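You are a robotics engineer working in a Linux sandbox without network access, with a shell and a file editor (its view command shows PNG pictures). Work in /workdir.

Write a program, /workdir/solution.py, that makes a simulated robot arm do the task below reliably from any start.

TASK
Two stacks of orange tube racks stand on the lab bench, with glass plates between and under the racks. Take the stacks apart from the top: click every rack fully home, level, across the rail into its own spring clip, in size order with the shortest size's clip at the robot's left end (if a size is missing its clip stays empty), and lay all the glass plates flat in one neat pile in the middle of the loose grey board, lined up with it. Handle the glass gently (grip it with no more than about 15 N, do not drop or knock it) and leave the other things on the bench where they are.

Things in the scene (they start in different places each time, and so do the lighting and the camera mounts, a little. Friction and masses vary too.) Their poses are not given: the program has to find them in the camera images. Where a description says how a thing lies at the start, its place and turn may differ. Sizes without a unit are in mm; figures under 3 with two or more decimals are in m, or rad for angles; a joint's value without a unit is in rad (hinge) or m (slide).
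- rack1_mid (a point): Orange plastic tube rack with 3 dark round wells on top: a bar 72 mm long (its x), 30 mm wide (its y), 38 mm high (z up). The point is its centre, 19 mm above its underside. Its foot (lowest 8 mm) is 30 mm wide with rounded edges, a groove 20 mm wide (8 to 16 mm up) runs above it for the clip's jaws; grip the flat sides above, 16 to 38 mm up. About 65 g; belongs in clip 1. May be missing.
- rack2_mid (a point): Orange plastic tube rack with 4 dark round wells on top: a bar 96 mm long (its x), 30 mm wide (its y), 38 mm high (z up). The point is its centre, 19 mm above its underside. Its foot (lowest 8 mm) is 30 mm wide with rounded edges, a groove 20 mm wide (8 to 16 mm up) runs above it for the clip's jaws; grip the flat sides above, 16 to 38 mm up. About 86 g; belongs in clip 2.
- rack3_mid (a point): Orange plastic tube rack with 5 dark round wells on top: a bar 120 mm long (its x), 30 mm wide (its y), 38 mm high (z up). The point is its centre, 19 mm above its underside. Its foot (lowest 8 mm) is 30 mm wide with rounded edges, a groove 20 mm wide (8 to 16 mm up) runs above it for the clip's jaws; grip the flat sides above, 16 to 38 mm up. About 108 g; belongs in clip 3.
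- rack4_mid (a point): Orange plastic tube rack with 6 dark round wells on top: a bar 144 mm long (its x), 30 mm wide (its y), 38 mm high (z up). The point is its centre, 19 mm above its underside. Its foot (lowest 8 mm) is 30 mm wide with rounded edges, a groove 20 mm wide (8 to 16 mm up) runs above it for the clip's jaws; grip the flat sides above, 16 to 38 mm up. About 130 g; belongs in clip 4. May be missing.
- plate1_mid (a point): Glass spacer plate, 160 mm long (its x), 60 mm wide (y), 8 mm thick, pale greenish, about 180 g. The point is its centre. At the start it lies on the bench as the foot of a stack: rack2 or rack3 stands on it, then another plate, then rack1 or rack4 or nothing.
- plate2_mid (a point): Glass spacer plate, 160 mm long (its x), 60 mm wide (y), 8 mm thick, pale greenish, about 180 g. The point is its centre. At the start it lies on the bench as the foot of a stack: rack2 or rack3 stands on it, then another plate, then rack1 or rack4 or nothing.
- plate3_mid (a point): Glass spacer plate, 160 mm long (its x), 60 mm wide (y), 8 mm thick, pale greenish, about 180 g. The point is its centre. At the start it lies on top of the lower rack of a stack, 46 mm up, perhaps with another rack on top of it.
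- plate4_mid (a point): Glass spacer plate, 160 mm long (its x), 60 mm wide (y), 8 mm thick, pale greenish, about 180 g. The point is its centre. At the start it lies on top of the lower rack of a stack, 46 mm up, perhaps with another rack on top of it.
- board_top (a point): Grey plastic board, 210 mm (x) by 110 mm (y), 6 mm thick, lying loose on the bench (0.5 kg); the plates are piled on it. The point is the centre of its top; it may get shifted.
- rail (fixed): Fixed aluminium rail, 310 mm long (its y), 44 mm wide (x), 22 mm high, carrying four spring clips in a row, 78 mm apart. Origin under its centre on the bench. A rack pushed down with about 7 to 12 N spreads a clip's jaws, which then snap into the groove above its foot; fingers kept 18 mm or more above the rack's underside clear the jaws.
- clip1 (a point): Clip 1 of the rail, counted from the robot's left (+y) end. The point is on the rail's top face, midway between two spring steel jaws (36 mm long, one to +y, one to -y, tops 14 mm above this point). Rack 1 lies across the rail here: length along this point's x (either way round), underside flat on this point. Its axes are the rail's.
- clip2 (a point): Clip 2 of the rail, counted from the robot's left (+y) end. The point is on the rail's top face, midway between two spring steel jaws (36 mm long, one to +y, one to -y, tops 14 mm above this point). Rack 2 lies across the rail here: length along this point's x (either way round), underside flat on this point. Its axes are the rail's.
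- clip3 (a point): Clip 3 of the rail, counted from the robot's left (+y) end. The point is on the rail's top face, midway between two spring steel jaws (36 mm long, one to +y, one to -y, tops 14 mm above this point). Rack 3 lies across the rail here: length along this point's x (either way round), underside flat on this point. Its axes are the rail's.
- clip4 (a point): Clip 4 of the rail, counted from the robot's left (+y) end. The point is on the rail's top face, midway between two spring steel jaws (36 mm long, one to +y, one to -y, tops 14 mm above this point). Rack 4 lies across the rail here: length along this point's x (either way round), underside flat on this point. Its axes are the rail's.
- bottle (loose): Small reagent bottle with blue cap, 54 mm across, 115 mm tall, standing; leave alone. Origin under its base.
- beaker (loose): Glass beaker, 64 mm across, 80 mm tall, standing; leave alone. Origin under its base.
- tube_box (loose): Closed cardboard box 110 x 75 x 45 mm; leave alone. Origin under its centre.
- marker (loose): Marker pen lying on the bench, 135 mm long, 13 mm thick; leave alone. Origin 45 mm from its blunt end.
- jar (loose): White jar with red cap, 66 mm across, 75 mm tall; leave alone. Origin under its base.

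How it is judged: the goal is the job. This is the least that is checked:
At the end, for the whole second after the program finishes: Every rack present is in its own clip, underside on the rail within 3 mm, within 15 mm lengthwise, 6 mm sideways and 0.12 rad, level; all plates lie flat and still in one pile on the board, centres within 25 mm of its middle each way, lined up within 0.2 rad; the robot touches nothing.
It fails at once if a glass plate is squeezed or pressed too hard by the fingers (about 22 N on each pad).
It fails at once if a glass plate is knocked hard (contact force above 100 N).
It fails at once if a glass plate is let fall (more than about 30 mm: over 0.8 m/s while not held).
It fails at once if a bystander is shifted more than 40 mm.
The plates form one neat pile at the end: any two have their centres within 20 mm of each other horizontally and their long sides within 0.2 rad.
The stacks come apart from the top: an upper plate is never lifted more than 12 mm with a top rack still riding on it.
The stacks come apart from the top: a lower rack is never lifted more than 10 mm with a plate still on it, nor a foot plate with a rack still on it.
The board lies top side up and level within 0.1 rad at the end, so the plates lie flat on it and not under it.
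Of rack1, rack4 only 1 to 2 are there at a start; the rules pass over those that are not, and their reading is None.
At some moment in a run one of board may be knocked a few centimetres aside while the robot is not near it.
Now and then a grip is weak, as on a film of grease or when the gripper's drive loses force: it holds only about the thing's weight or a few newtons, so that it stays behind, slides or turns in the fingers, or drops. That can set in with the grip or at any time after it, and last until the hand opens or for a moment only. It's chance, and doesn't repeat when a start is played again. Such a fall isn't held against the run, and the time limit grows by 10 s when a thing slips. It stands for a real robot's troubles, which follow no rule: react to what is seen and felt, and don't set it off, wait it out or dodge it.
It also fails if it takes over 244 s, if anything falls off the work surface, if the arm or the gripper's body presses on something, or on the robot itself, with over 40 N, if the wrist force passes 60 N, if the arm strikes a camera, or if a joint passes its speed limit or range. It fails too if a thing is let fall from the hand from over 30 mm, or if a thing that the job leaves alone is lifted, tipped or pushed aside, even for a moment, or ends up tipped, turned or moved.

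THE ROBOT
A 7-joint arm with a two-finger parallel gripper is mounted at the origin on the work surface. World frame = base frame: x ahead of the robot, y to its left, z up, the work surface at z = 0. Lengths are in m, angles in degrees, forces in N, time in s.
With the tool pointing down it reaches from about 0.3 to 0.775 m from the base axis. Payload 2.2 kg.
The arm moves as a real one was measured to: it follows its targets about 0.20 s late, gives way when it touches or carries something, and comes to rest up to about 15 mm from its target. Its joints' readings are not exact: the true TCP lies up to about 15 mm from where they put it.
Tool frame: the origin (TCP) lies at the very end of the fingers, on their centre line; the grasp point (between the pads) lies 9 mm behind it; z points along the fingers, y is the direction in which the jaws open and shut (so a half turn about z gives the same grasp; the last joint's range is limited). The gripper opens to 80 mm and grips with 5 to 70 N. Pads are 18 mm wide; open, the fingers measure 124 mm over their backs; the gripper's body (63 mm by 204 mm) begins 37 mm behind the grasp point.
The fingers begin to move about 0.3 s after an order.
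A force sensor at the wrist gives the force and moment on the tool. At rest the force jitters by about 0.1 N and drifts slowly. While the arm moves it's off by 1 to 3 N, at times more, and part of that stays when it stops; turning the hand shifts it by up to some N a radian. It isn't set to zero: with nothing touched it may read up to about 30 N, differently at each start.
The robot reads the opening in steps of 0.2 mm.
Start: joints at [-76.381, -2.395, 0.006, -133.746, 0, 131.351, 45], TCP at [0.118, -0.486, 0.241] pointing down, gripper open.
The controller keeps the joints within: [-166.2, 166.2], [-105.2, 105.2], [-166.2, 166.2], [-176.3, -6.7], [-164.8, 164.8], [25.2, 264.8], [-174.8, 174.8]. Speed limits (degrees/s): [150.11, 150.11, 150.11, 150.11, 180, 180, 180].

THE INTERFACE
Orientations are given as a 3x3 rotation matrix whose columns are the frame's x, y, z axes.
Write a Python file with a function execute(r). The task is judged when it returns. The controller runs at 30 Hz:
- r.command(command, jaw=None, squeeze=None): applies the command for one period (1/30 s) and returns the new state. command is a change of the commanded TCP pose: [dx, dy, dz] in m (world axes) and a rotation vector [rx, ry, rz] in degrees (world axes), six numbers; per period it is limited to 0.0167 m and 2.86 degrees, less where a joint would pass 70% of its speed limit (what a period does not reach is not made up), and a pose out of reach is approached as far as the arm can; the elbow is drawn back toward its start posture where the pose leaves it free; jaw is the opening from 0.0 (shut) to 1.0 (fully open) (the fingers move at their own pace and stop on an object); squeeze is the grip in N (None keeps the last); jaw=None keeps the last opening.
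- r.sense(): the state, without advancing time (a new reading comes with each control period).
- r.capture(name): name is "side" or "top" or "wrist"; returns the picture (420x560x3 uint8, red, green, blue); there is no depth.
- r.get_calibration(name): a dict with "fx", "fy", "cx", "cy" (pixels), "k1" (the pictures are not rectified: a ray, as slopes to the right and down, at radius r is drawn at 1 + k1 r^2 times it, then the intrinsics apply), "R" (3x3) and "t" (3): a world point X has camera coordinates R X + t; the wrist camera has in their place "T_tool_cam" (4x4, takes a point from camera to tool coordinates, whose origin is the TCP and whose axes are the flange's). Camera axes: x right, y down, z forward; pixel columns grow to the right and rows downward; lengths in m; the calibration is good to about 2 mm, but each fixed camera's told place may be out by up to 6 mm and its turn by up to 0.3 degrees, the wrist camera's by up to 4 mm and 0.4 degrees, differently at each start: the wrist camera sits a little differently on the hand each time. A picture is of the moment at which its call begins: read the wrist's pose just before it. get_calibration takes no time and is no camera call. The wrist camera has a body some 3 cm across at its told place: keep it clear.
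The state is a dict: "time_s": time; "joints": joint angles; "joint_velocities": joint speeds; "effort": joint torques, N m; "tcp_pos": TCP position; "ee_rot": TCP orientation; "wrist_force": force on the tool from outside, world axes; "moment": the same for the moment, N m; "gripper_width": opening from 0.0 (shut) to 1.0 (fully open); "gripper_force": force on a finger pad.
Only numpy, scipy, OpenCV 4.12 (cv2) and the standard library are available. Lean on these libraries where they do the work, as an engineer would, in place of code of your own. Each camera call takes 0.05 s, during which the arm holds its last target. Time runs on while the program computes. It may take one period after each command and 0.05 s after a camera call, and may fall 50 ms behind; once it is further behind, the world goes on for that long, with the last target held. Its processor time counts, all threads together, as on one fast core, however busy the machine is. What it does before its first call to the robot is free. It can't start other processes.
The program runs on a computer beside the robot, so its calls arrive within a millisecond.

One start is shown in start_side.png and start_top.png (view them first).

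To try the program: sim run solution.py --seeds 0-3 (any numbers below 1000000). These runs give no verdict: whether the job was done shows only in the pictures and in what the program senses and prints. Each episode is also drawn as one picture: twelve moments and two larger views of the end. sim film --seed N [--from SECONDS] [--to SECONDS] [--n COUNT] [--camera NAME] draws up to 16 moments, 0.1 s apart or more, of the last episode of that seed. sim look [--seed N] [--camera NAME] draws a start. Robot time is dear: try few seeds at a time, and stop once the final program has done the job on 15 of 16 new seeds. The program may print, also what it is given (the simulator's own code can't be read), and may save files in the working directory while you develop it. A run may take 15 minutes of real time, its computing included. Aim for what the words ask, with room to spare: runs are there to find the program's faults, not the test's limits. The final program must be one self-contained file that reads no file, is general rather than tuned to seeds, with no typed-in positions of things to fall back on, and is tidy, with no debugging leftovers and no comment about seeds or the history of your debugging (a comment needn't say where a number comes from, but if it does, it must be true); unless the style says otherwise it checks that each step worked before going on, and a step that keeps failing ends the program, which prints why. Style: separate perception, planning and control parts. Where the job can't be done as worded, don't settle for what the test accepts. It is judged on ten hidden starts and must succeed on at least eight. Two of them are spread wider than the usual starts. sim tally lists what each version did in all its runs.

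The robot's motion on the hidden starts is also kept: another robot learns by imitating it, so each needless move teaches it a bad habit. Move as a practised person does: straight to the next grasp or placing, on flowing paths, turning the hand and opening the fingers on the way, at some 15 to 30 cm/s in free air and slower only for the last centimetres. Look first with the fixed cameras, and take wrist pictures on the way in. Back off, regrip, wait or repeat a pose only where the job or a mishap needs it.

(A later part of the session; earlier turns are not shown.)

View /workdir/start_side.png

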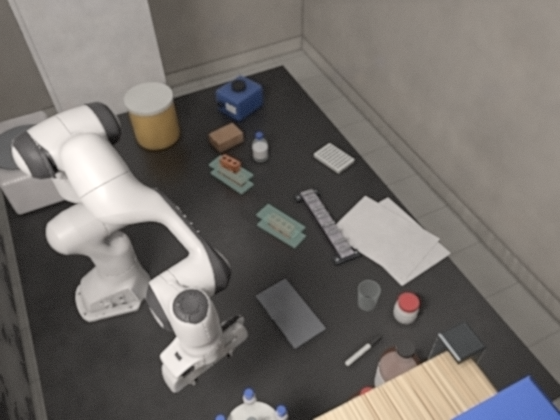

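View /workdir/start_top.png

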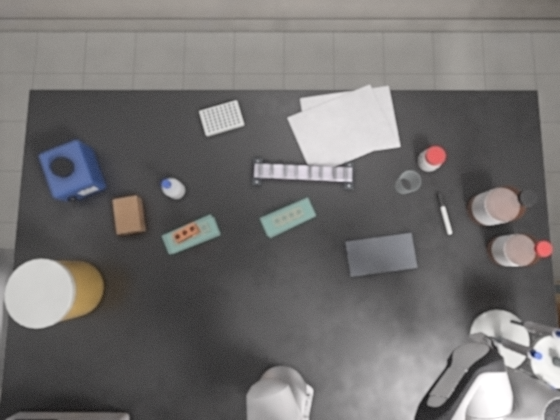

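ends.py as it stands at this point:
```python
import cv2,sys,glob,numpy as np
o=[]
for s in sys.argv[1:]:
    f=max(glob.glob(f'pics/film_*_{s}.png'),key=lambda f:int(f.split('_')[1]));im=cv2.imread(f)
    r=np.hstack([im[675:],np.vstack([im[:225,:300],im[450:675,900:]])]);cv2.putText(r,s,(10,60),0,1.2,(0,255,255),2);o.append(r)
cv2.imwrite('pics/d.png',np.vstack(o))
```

Call bash:
```json
{"restart": true}
```

```bash
cd /workdir; ls -la solution*.py src/b_percep.py; md5sum solution.py; grep -c astray src/b_percep.py solution.py; sed -n '/def see_rack(self/,/def see_rack_close/p' solution.py; timeout 20 python -m py_compile solution.py && echo compiles; nproc; timeout 20 sim tally | tail -12
```

```text
-rw-r--r-- 1 agent agent 96644 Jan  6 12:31 solution.py
-rw-r--r-- 1 agent agent 90354 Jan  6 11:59 solution_v23.py
-rw-r--r-- 1 agent agent 36324 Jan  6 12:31 src/b_percep.py
c8fe9ecf8829842ed98b8e253eb51a34  solution.py
src/b_percep.py:3
solution.py:4
    def see_rack(self, view, rack, numbers, span=0.05):
        """A standing rack whose wells are all in view; tells its size from among the given numbers."""
        pose, astray = rack.pose, span > 0.1
        for row in well_rows(*find_wells(view, pose[2, 3] + WELL_RISE)):
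            number, axis = len(row) - 2, row[-1] - row[0]
            pitch = np.linalg.norm(axis) / (len(row) - 1)
            if number not in numbers or np.linalg.norm(row.mean(axis=0) - pose[:3, 3]) > span:
                continue
            could_be_longer, expected = number < max(RACK if astray else numbers), number == rack.number and not astray
            if could_be_longer and (row_goes_on(view, row).any() or not (expected or row_ends_in_view(view, row))):
                continue
            row = row[::-1] if axis @ pose[:3, 0] > 0 else row
            eye, axis = view.pose[:3, 3], row[0] - row[-1]
            start = frame(eye + (row.mean(axis=0) - eye) * WELL_PITCH / pitch - [0, 0, WELL_RISE],
                          np.arctan2(axis[1], axis[0]))
            if start[2, 3] < RACK_HEIGHT - 0.008:
                continue
            if astray:
                self.tracker.put(rack, start, FALLEN * [1, 1, 1, 0.01, 1, 1])
            elif rack.number not in (None, number):
                self.tracker.put(rack, pose, LOOSE)
            if self.fit_wells(view, rack, well_marks(view, row, number), start):
                rack.identify(number)
                return True
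        return False

    def see_rack_close(self, view, rack):
compiles
4
version 19, dev3.py: 1 runs, on seeds 100; peak wrist force 29 N, highest fall 32 mm, largest shift of a thing to be left alone 0 mm
version 20, dev3.py: 1 runs, on seeds 101; peak wrist force 22 N, highest fall 10 mm, largest shift of a thing to be left alone 0 mm
version 21, solution.py: 4 runs, on seeds 300-303; peak wrist force 28 N, highest fall 0 mm, largest shift of a thing to be left alone 0 mm
version 22, dev.py: 1 runs, on seeds 301; peak wrist force 15 N, highest fall 0 mm, largest shift of a thing to be left alone 0 mm
version 23, solution.py: 12 runs, on seeds 304-315; peak wrist force 28 N, highest fall 7 mm, largest shift of a thing to be left alone 0 mm
version 24, dev.py: 1 runs, on seeds 310; peak wrist force 17 N, highest fall 0 mm, largest shift of a thing to be left alone 0 mm
version 25, dev.py: 1 runs, on seeds 315; peak wrist force 22 N, highest fall 0 mm, largest shift of a thing to be left alone 0 mm
version 26, dev4.py: 1 runs, on seeds 308; peak wrist force 21 N, highest fall 0 mm, largest shift of a thing to be left alone 0 mm
version 27, solution.py: 4 runs, on seeds 316-319; peak wrist force 25 N, highest fall 6 mm, largest shift of a thing to be left alone 0 mm
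version 28, dev.py: 2 runs, on seeds 318,326; peak wrist force 17 N, highest fall 0 mm, largest shift of a thing to be left alone 0 mm
version 29, solution.py: 8 runs, on seeds 320-327; peak wrist force 29 N, highest fall 0 mm, largest shift of a thing to be left alone 0 mm
The program as it stands hasn't run.
```

```bash
cd /workdir && time timeout 270 sim run solution.py --seeds 328-331; timeout 15 sim tally | tail -1; timeout 15 python ends.py 328 329 330 331
```

View /workdir/pics/d.png

```text
seed 328: ran (66.73 s, 0.39 s of it while the program computed)
  peaks (forces smoothed over 0.04 s; joint_speed as a share of its limit): {'wrist_N': 19.03, 'joint_speed': 0.51}
  printed:
    Done after 65 s.
seed 329: ran (57.07 s, 0.48 s of it while the program computed)
  peaks (forces smoothed over 0.04 s; joint_speed as a share of its limit): {'wrist_N': 14.54, 'joint_speed': 0.68}
  printed:
    Done after 56 s.
seed 330: ran (57.35 s, 0.55 s of it while the program computed)
  peaks (forces smoothed over 0.04 s; joint_speed as a share of its limit): {'wrist_N': 16.35, 'joint_speed': 0.55}
  printed:
    14.0 s: the board has been knocked 64 mm aside
    28.2 s: the grip on rack 2 is weak
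    Done after 56 s.
seed 331: ran (67.65 s, 0.53 s of it while the program computed)
  peaks (forces smoothed over 0.04 s; joint_speed as a share of its limit): {'wrist_N': 17.86, 'joint_speed': 0.5}
  printed:
    19.4 s: the board has been knocked 39 mm aside
    33.9 s: plate slipped out of the fingers
    Done after 66 s.
seed 328 drawn, picture: /workdir/pics/film_155_328.png
seed 329 drawn, picture: /workdir/pics/film_155_329.png
seed 330 drawn, picture: /workdir/pics/film_155_330.png
seed 331 drawn, picture: /workdir/pics/film_155_331.png
4 run
version 30, solution.py as it stands: 4 runs, on seeds 328-331; peak wrist force 19 N, highest fall 0 mm, largest shift of a thing to be left alone 0 mm

real	2m13.938s
user	0m0.035s
sys	0m0.008s
```

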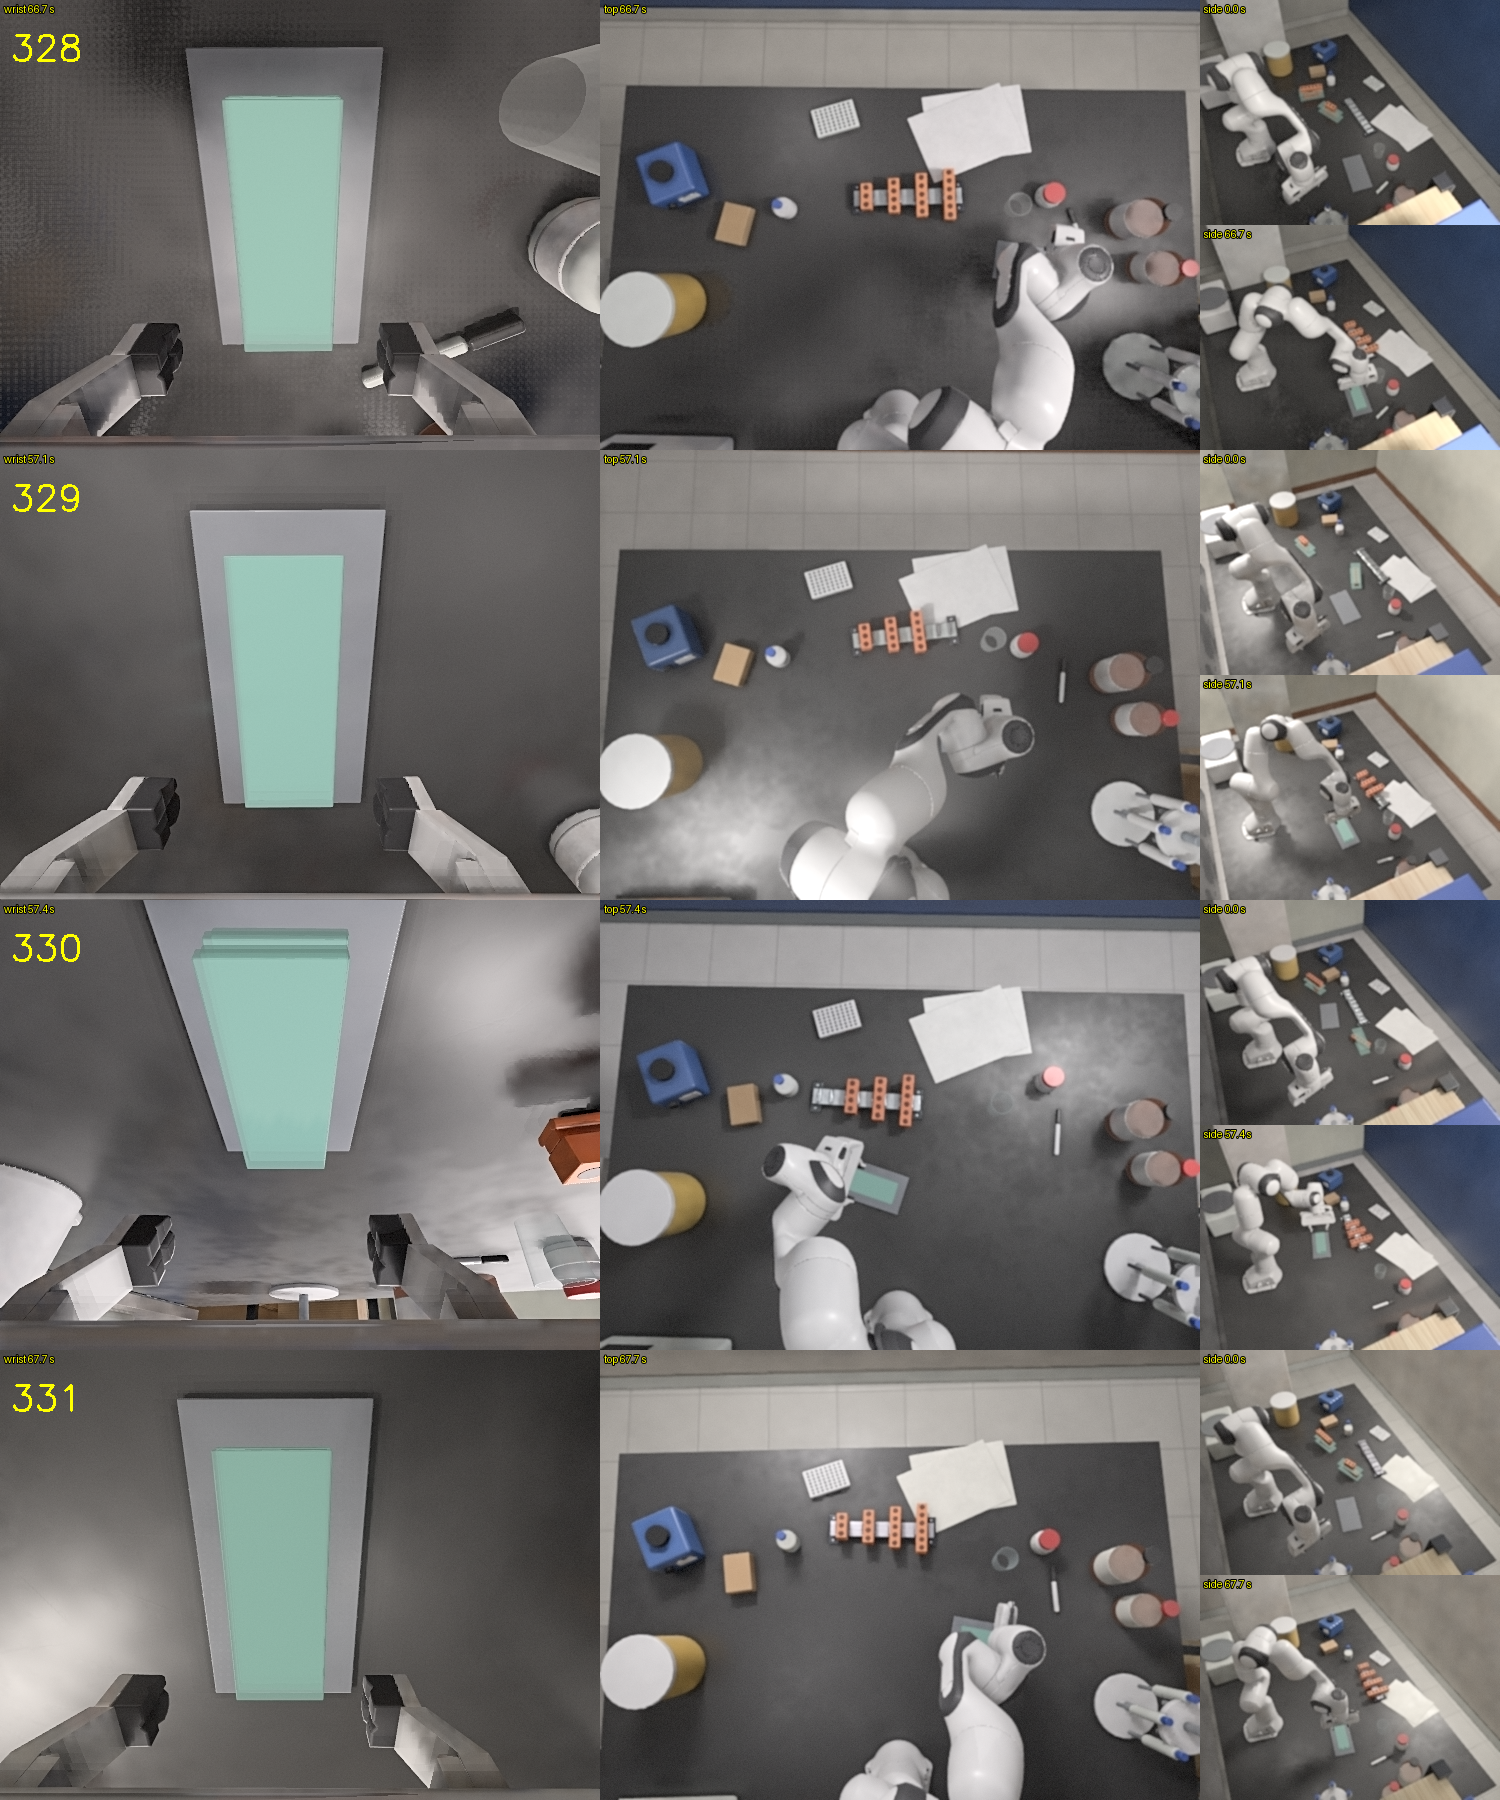

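```bash
cd /workdir && timeout 200 sim run solution.py --seeds 332-335 | grep -v drawn; timeout 200 sim run solution.py --seeds 336-339 | grep -v drawn; timeout 15 sim tally | tail -1; python ends.py 332 333 334 335; cp pics/d.png pics/d1.png; python ends.py 336 337 338 339
```

View /workdir/pics/d1.png

View /workdir/pics/d.png

```text
seed 332: ran (59.9 s, 0.48 s of it while the program computed)
  peaks (forces smoothed over 0.04 s; joint_speed as a share of its limit): {'wrist_N': 14.79, 'joint_speed': 0.48}
  printed:
    Done after 58 s.
seed 333: ran (60.26 s, 0.38 s of it while the program computed)
  peaks (forces smoothed over 0.04 s; joint_speed as a share of its limit): {'wrist_N': 16.16, 'joint_speed': 0.53}
  printed:
    33.5 s: the board has been knocked 30 mm aside
    Done after 59 s.
seed 334: ran (79.96 s, 0.29 s of it while the program computed)
  peaks (forces smoothed over 0.04 s; joint_speed as a share of its limit): {'wrist_N': 18.75, 'joint_speed': 0.46}
  printed:
    27.4 s: the grip on rack 4 is weak
    43.3 s: the board has been knocked 20 mm aside
    60.5 s: plate slipped out of the fingers
    Done after 79 s.
seed 335: ran (53.21 s, 0.39 s of it while the program computed)
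  peaks (forces smoothed over 0.04 s; joint_speed as a share of its limit): {'wrist_N': 16.8, 'joint_speed': 0.54}
  printed:
    Done after 52 s.
4 run
seed 336: ran (62.06 s, 0.39 s of it while the program computed)
  peaks (forces smoothed over 0.04 s; joint_speed as a share of its limit): {'wrist_N': 15.77, 'joint_speed': 0.46}
  printed:
    Done after 61 s.
seed 337: ran (71.85 s, 1.5 s of it while the program computed)
  peaks (forces smoothed over 0.04 s; joint_speed as a share of its limit): {'wrist_N': 17.63, 'joint_speed': 0.5}
  printed:
    47.4 s: the grip on rack 4 is weak
    Done after 70 s.
seed 338: ran (66.23 s, 0.53 s of it while the program computed)
  peaks (forces smoothed over 0.04 s; joint_speed as a share of its limit): {'wrist_N': 16.73, 'joint_speed': 0.48}
  printed:
    Done after 65 s.
seed 339: ran (64.35 s, 0.42 s of it while the program computed)
  peaks (forces smoothed over 0.04 s; joint_speed as a share of its limit): {'wrist_N': 15.15, 'joint_speed': 0.57}
  printed:
    21.4 s: the grip on rack 2 is weak
    47.5 s: the grip on rack 3 is weak
    Done after 63 s.
4 run
version 30, solution.py as it stands: 12 runs, on seeds 328-339; peak wrist force 19 N, highest fall 7 mm, largest shift of a thing to be left alone 0 mm
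```

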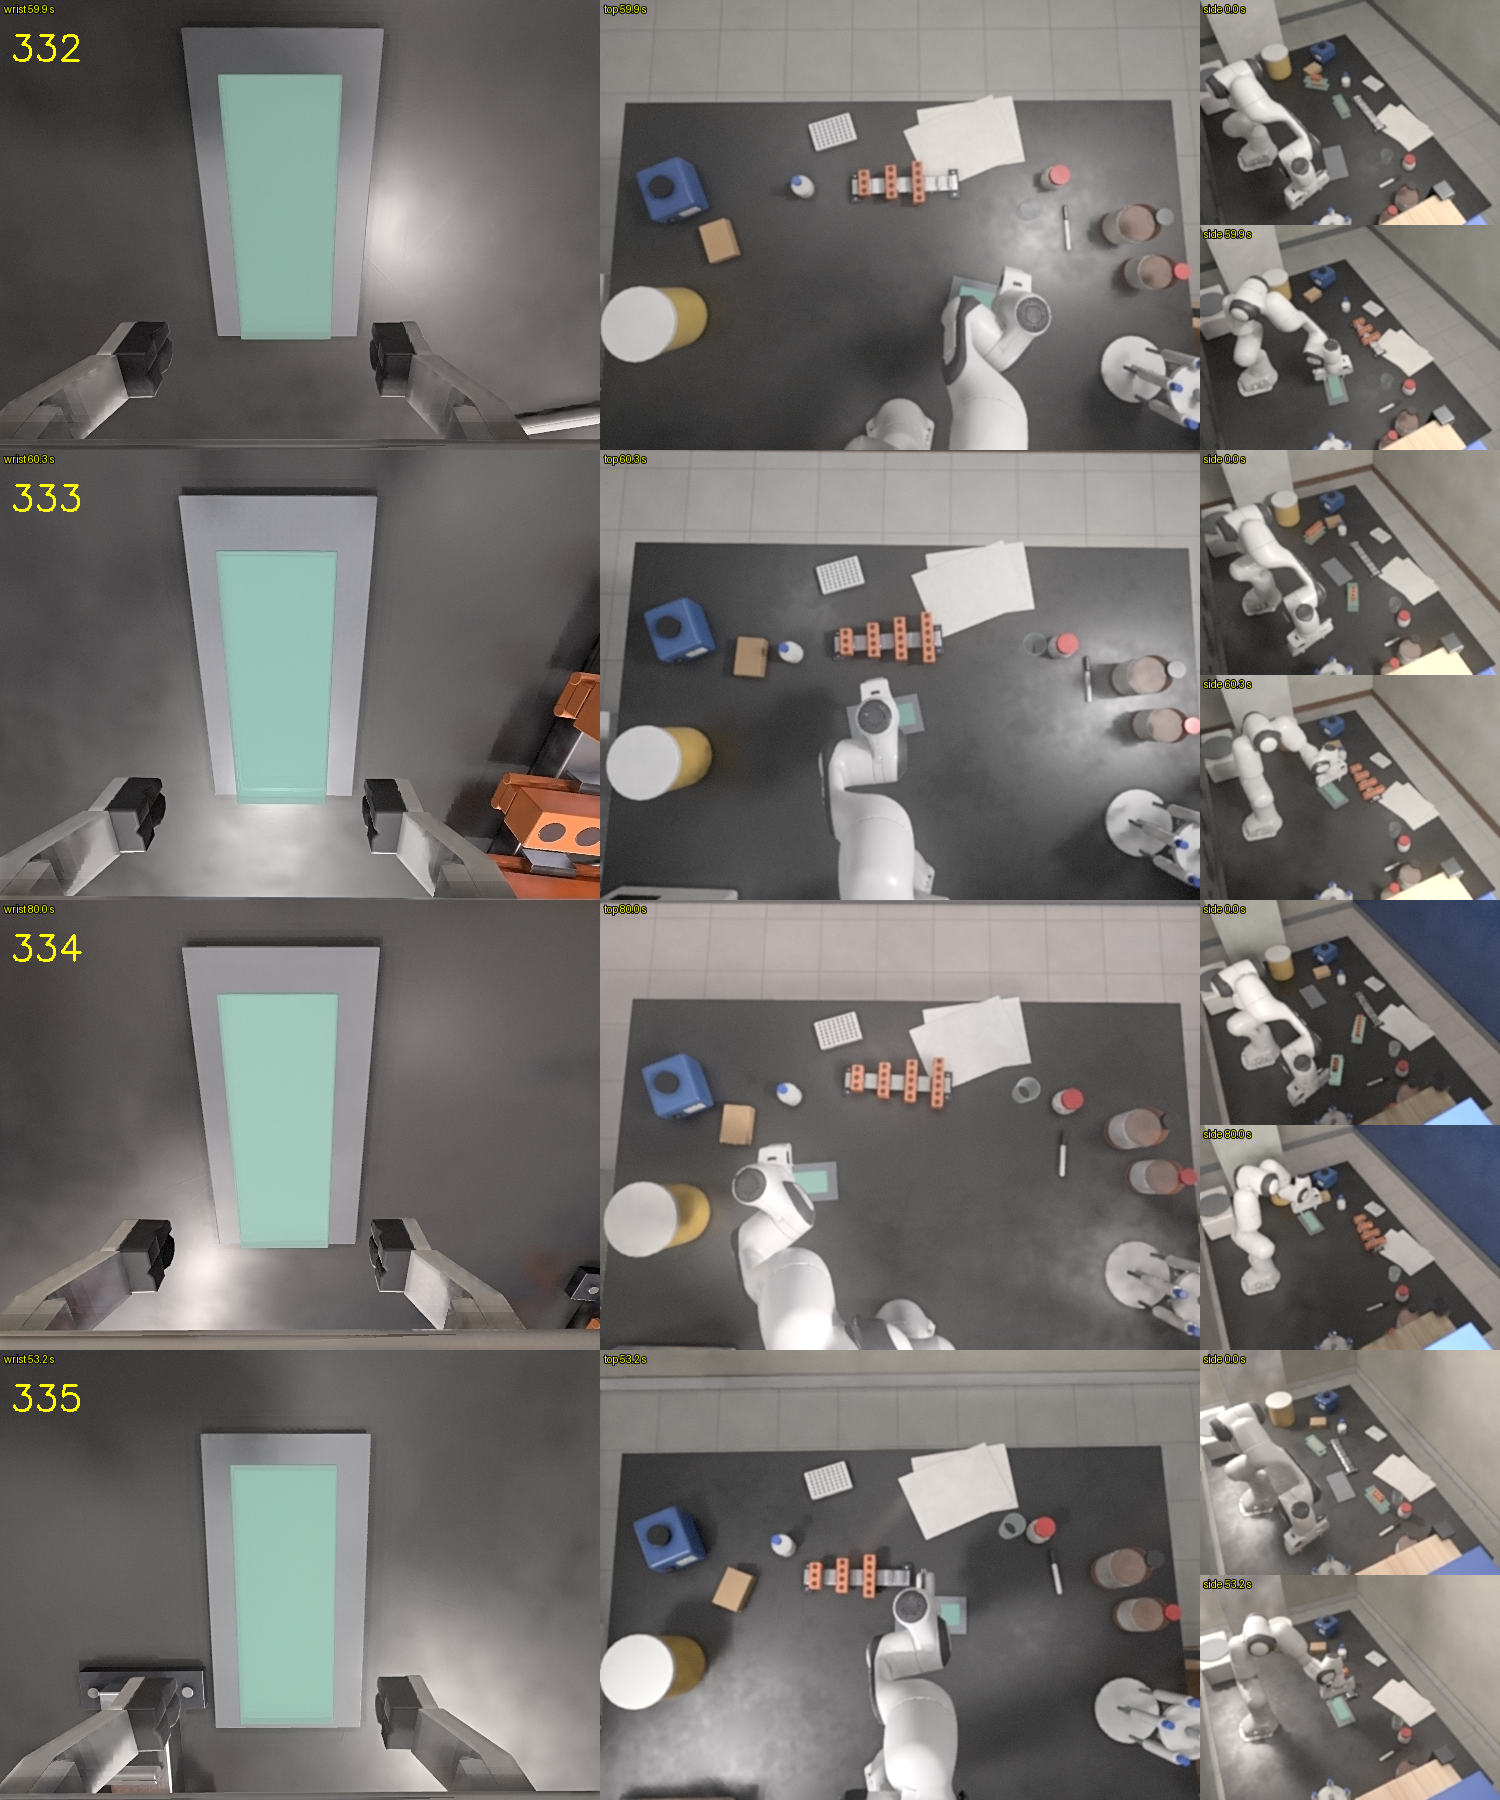

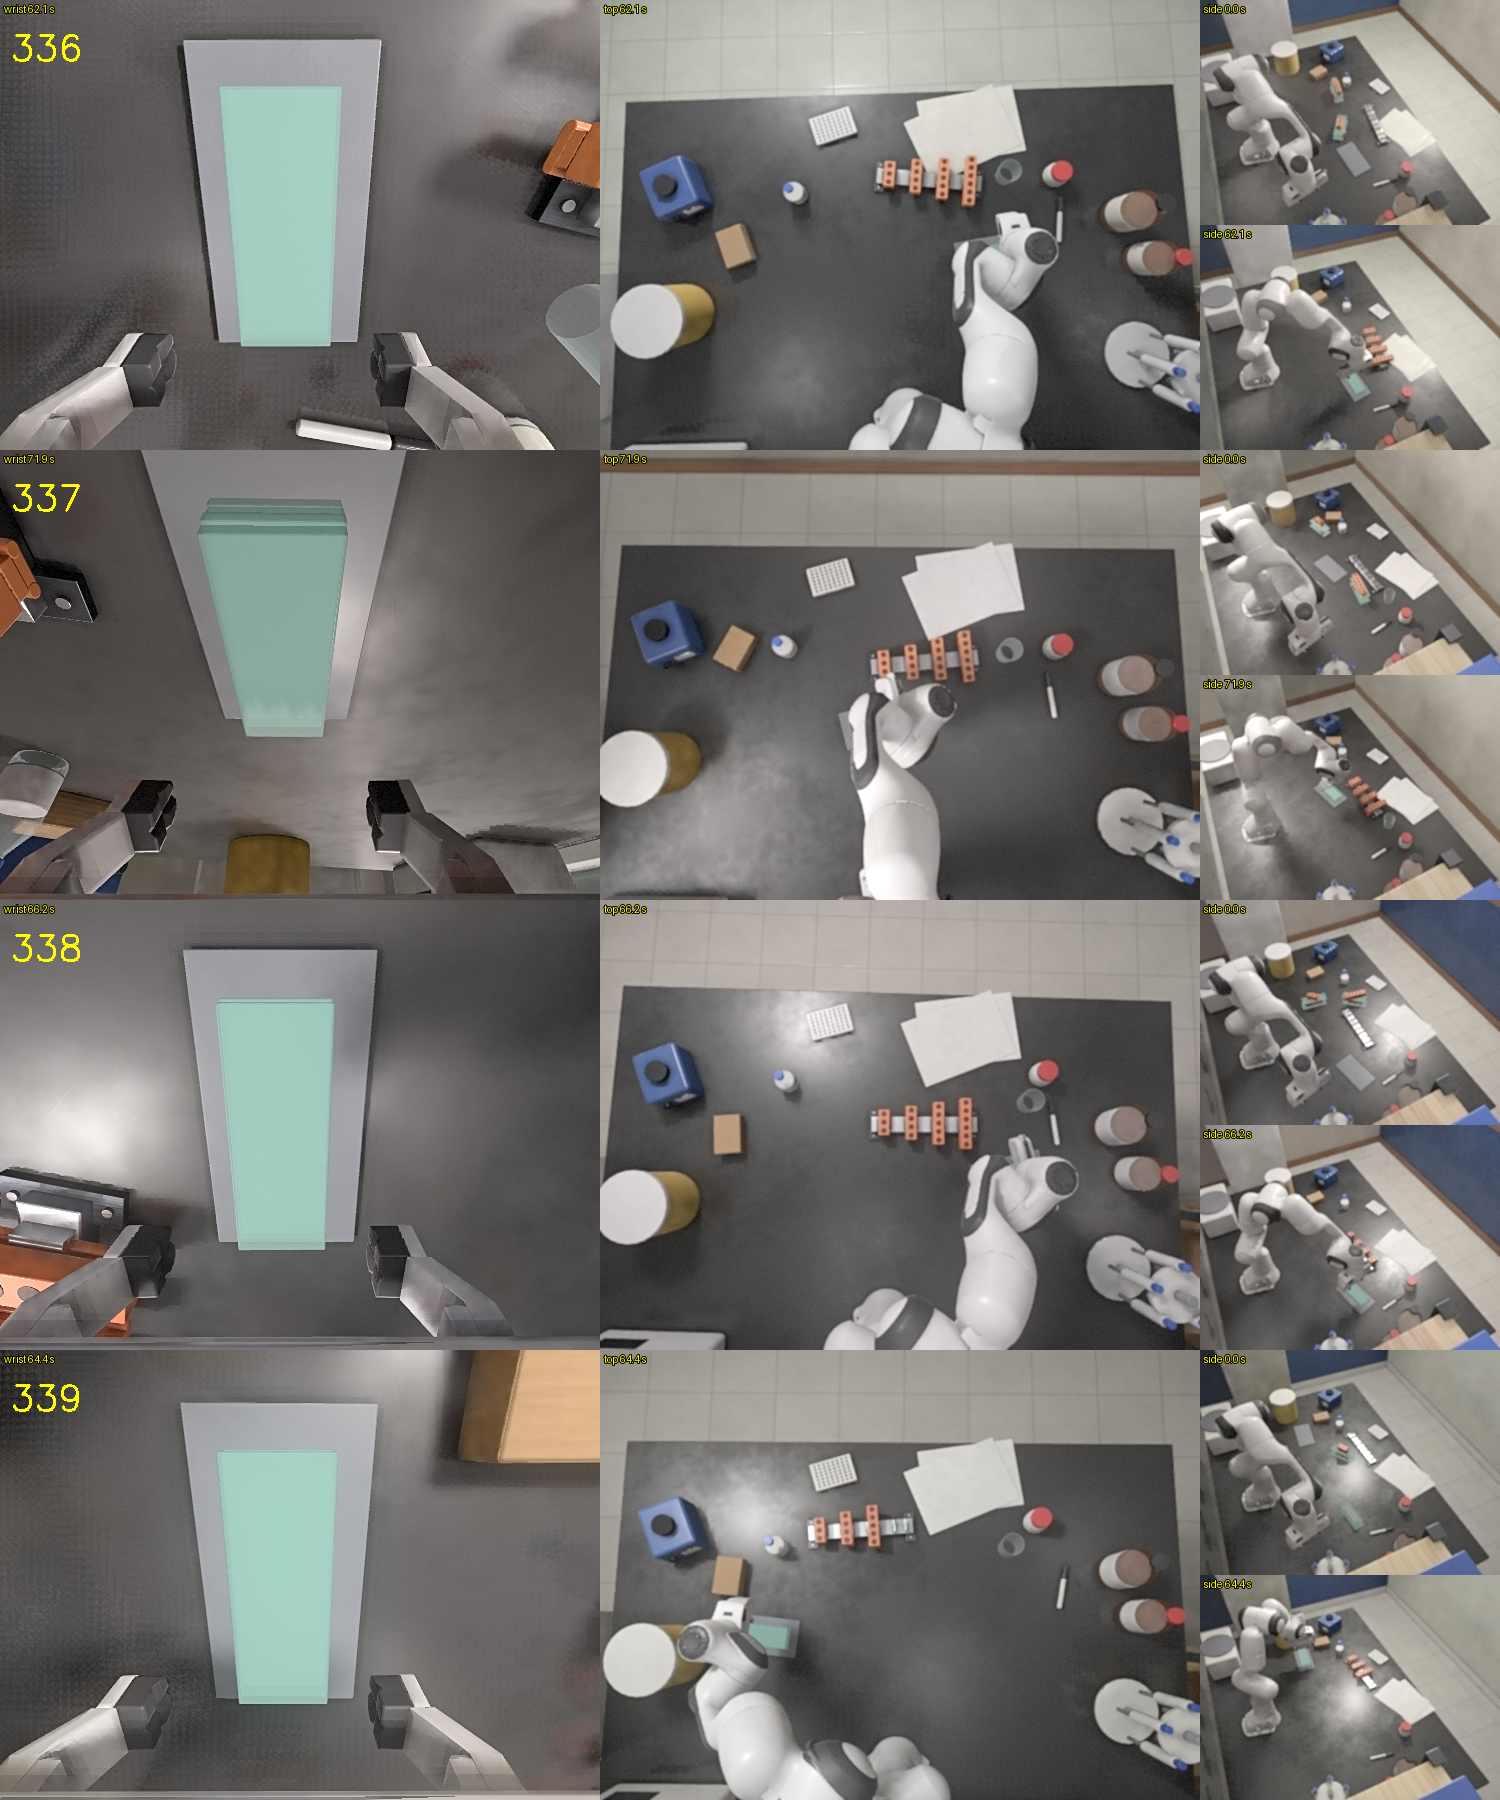

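```bash
cd /workdir && timeout 200 sim run solution.py --seeds 340-343 | grep -v drawn; timeout 15 sim tally | tail -1; python ends.py 340 341 342 343; md5sum solution.py; grep -n -E '#DEV|seed|pickle|TODO|^import|^from|print\(' solution.py | cut -c1-130; awk 'length>120{print FNR": "length}' solution.py
```

View /workdir/pics/d.png

```text
seed 340: ran (65.91 s, 0.57 s of it while the program computed)
  peaks (forces smoothed over 0.04 s; joint_speed as a share of its limit): {'wrist_N': 14.25, 'joint_speed': 0.51}
  printed:
    Done after 64 s.
seed 341: ran (66.18 s, 0.43 s of it while the program computed)
  peaks (forces smoothed over 0.04 s; joint_speed as a share of its limit): {'wrist_N': 15.7, 'joint_speed': 0.39}
  printed:
    Done after 65 s.
seed 342: ran (62.01 s, 0.44 s of it while the program computed)
  peaks (forces smoothed over 0.04 s; joint_speed as a share of its limit): {'wrist_N': 15.42, 'joint_speed': 0.63}
  printed:
    34.8 s: the board has been knocked 28 mm aside
    Done after 61 s.
seed 343: ran (66.85 s, 0.93 s of it while the program computed)
  peaks (forces smoothed over 0.04 s; joint_speed as a share of its limit): {'wrist_N': 14.44, 'joint_speed': 0.5}
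  printed:
    50.2 s: the grip on rack 2 is weak
    Done after 65 s.
4 run
version 30, solution.py as it stands: 16 runs, on seeds 328-343; peak wrist force 19 N, highest fall 7 mm, largest shift of a thing to be left alone 0 mm
c8fe9ecf8829842ed98b8e253eb51a34  solution.py
7:from collections import deque, namedtuple
8:from contextlib import suppress
9:from copy import copy
10:from functools import lru_cache
11:from itertools import product
13:import cv2
14:import numpy as np
15:from scipy.optimize import least_squares
16:from scipy.spatial.transform import Rotation
1594:        print(f"{self.arm.time:.1f} s: the board has been knocked {shift * 1000:.0f} mm aside")
1835:        print(f"{arm.time:.1f} s: drawing the board back")
1901:            print(f"{self.arm.time:.1f} s: {thing} lies on its side")
1921:                print(f"{arm.time:.1f} s: {trouble}")
1970:                    print(f"{self.arm.time:.1f} s: {rack} is no longer in its clip")
1998:                print(f"{self.arm.time:.1f} s: {trouble}")
2022:        print(f"Done after {job.arm.time:.0f} s.")
2024:        print(f"Stopped: {reason}.")
```

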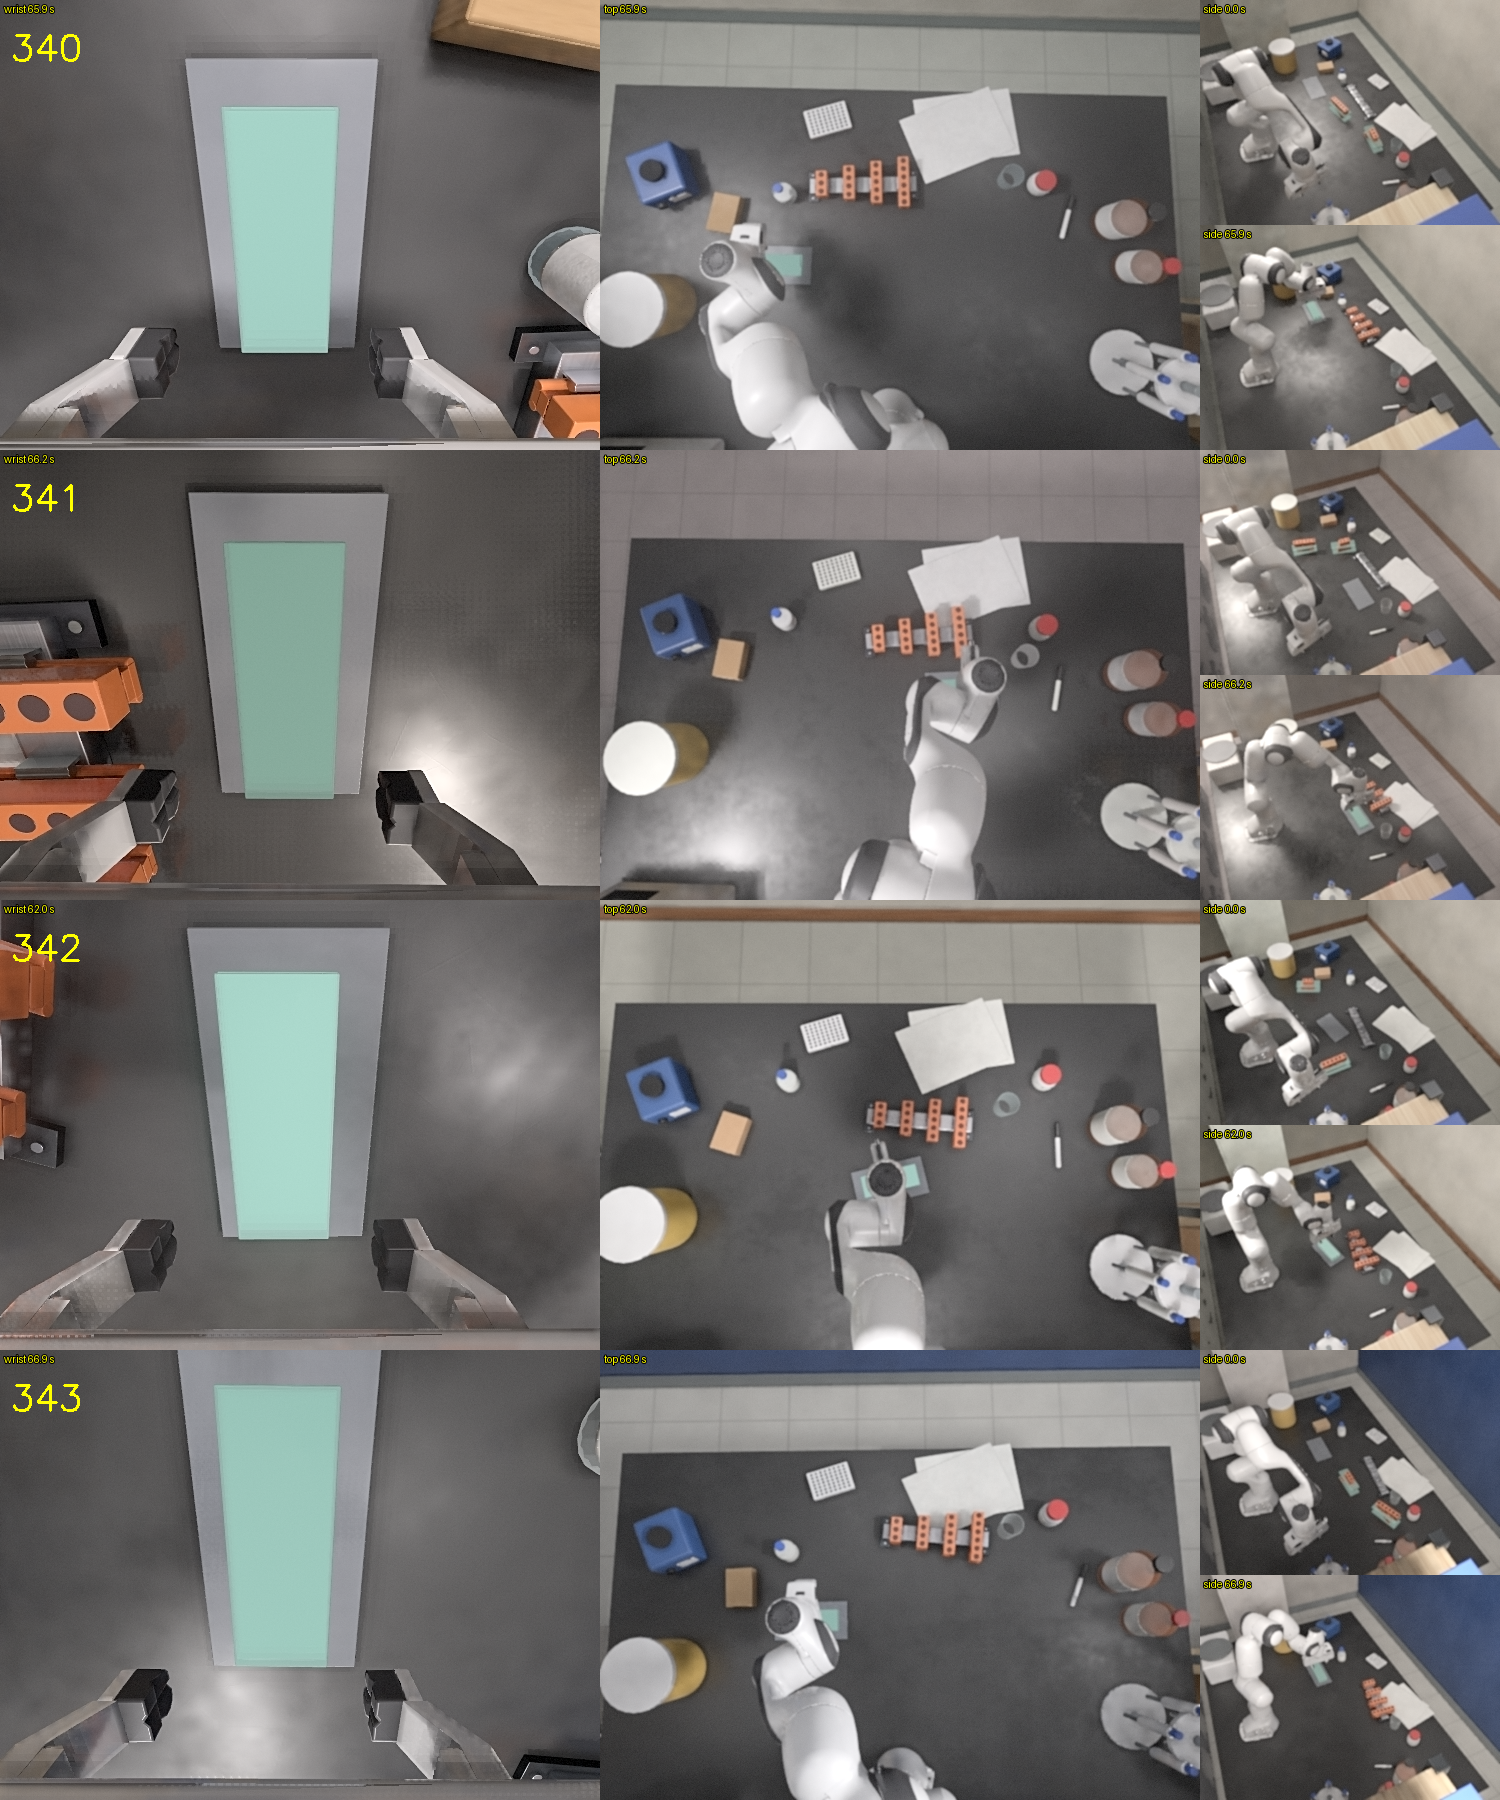

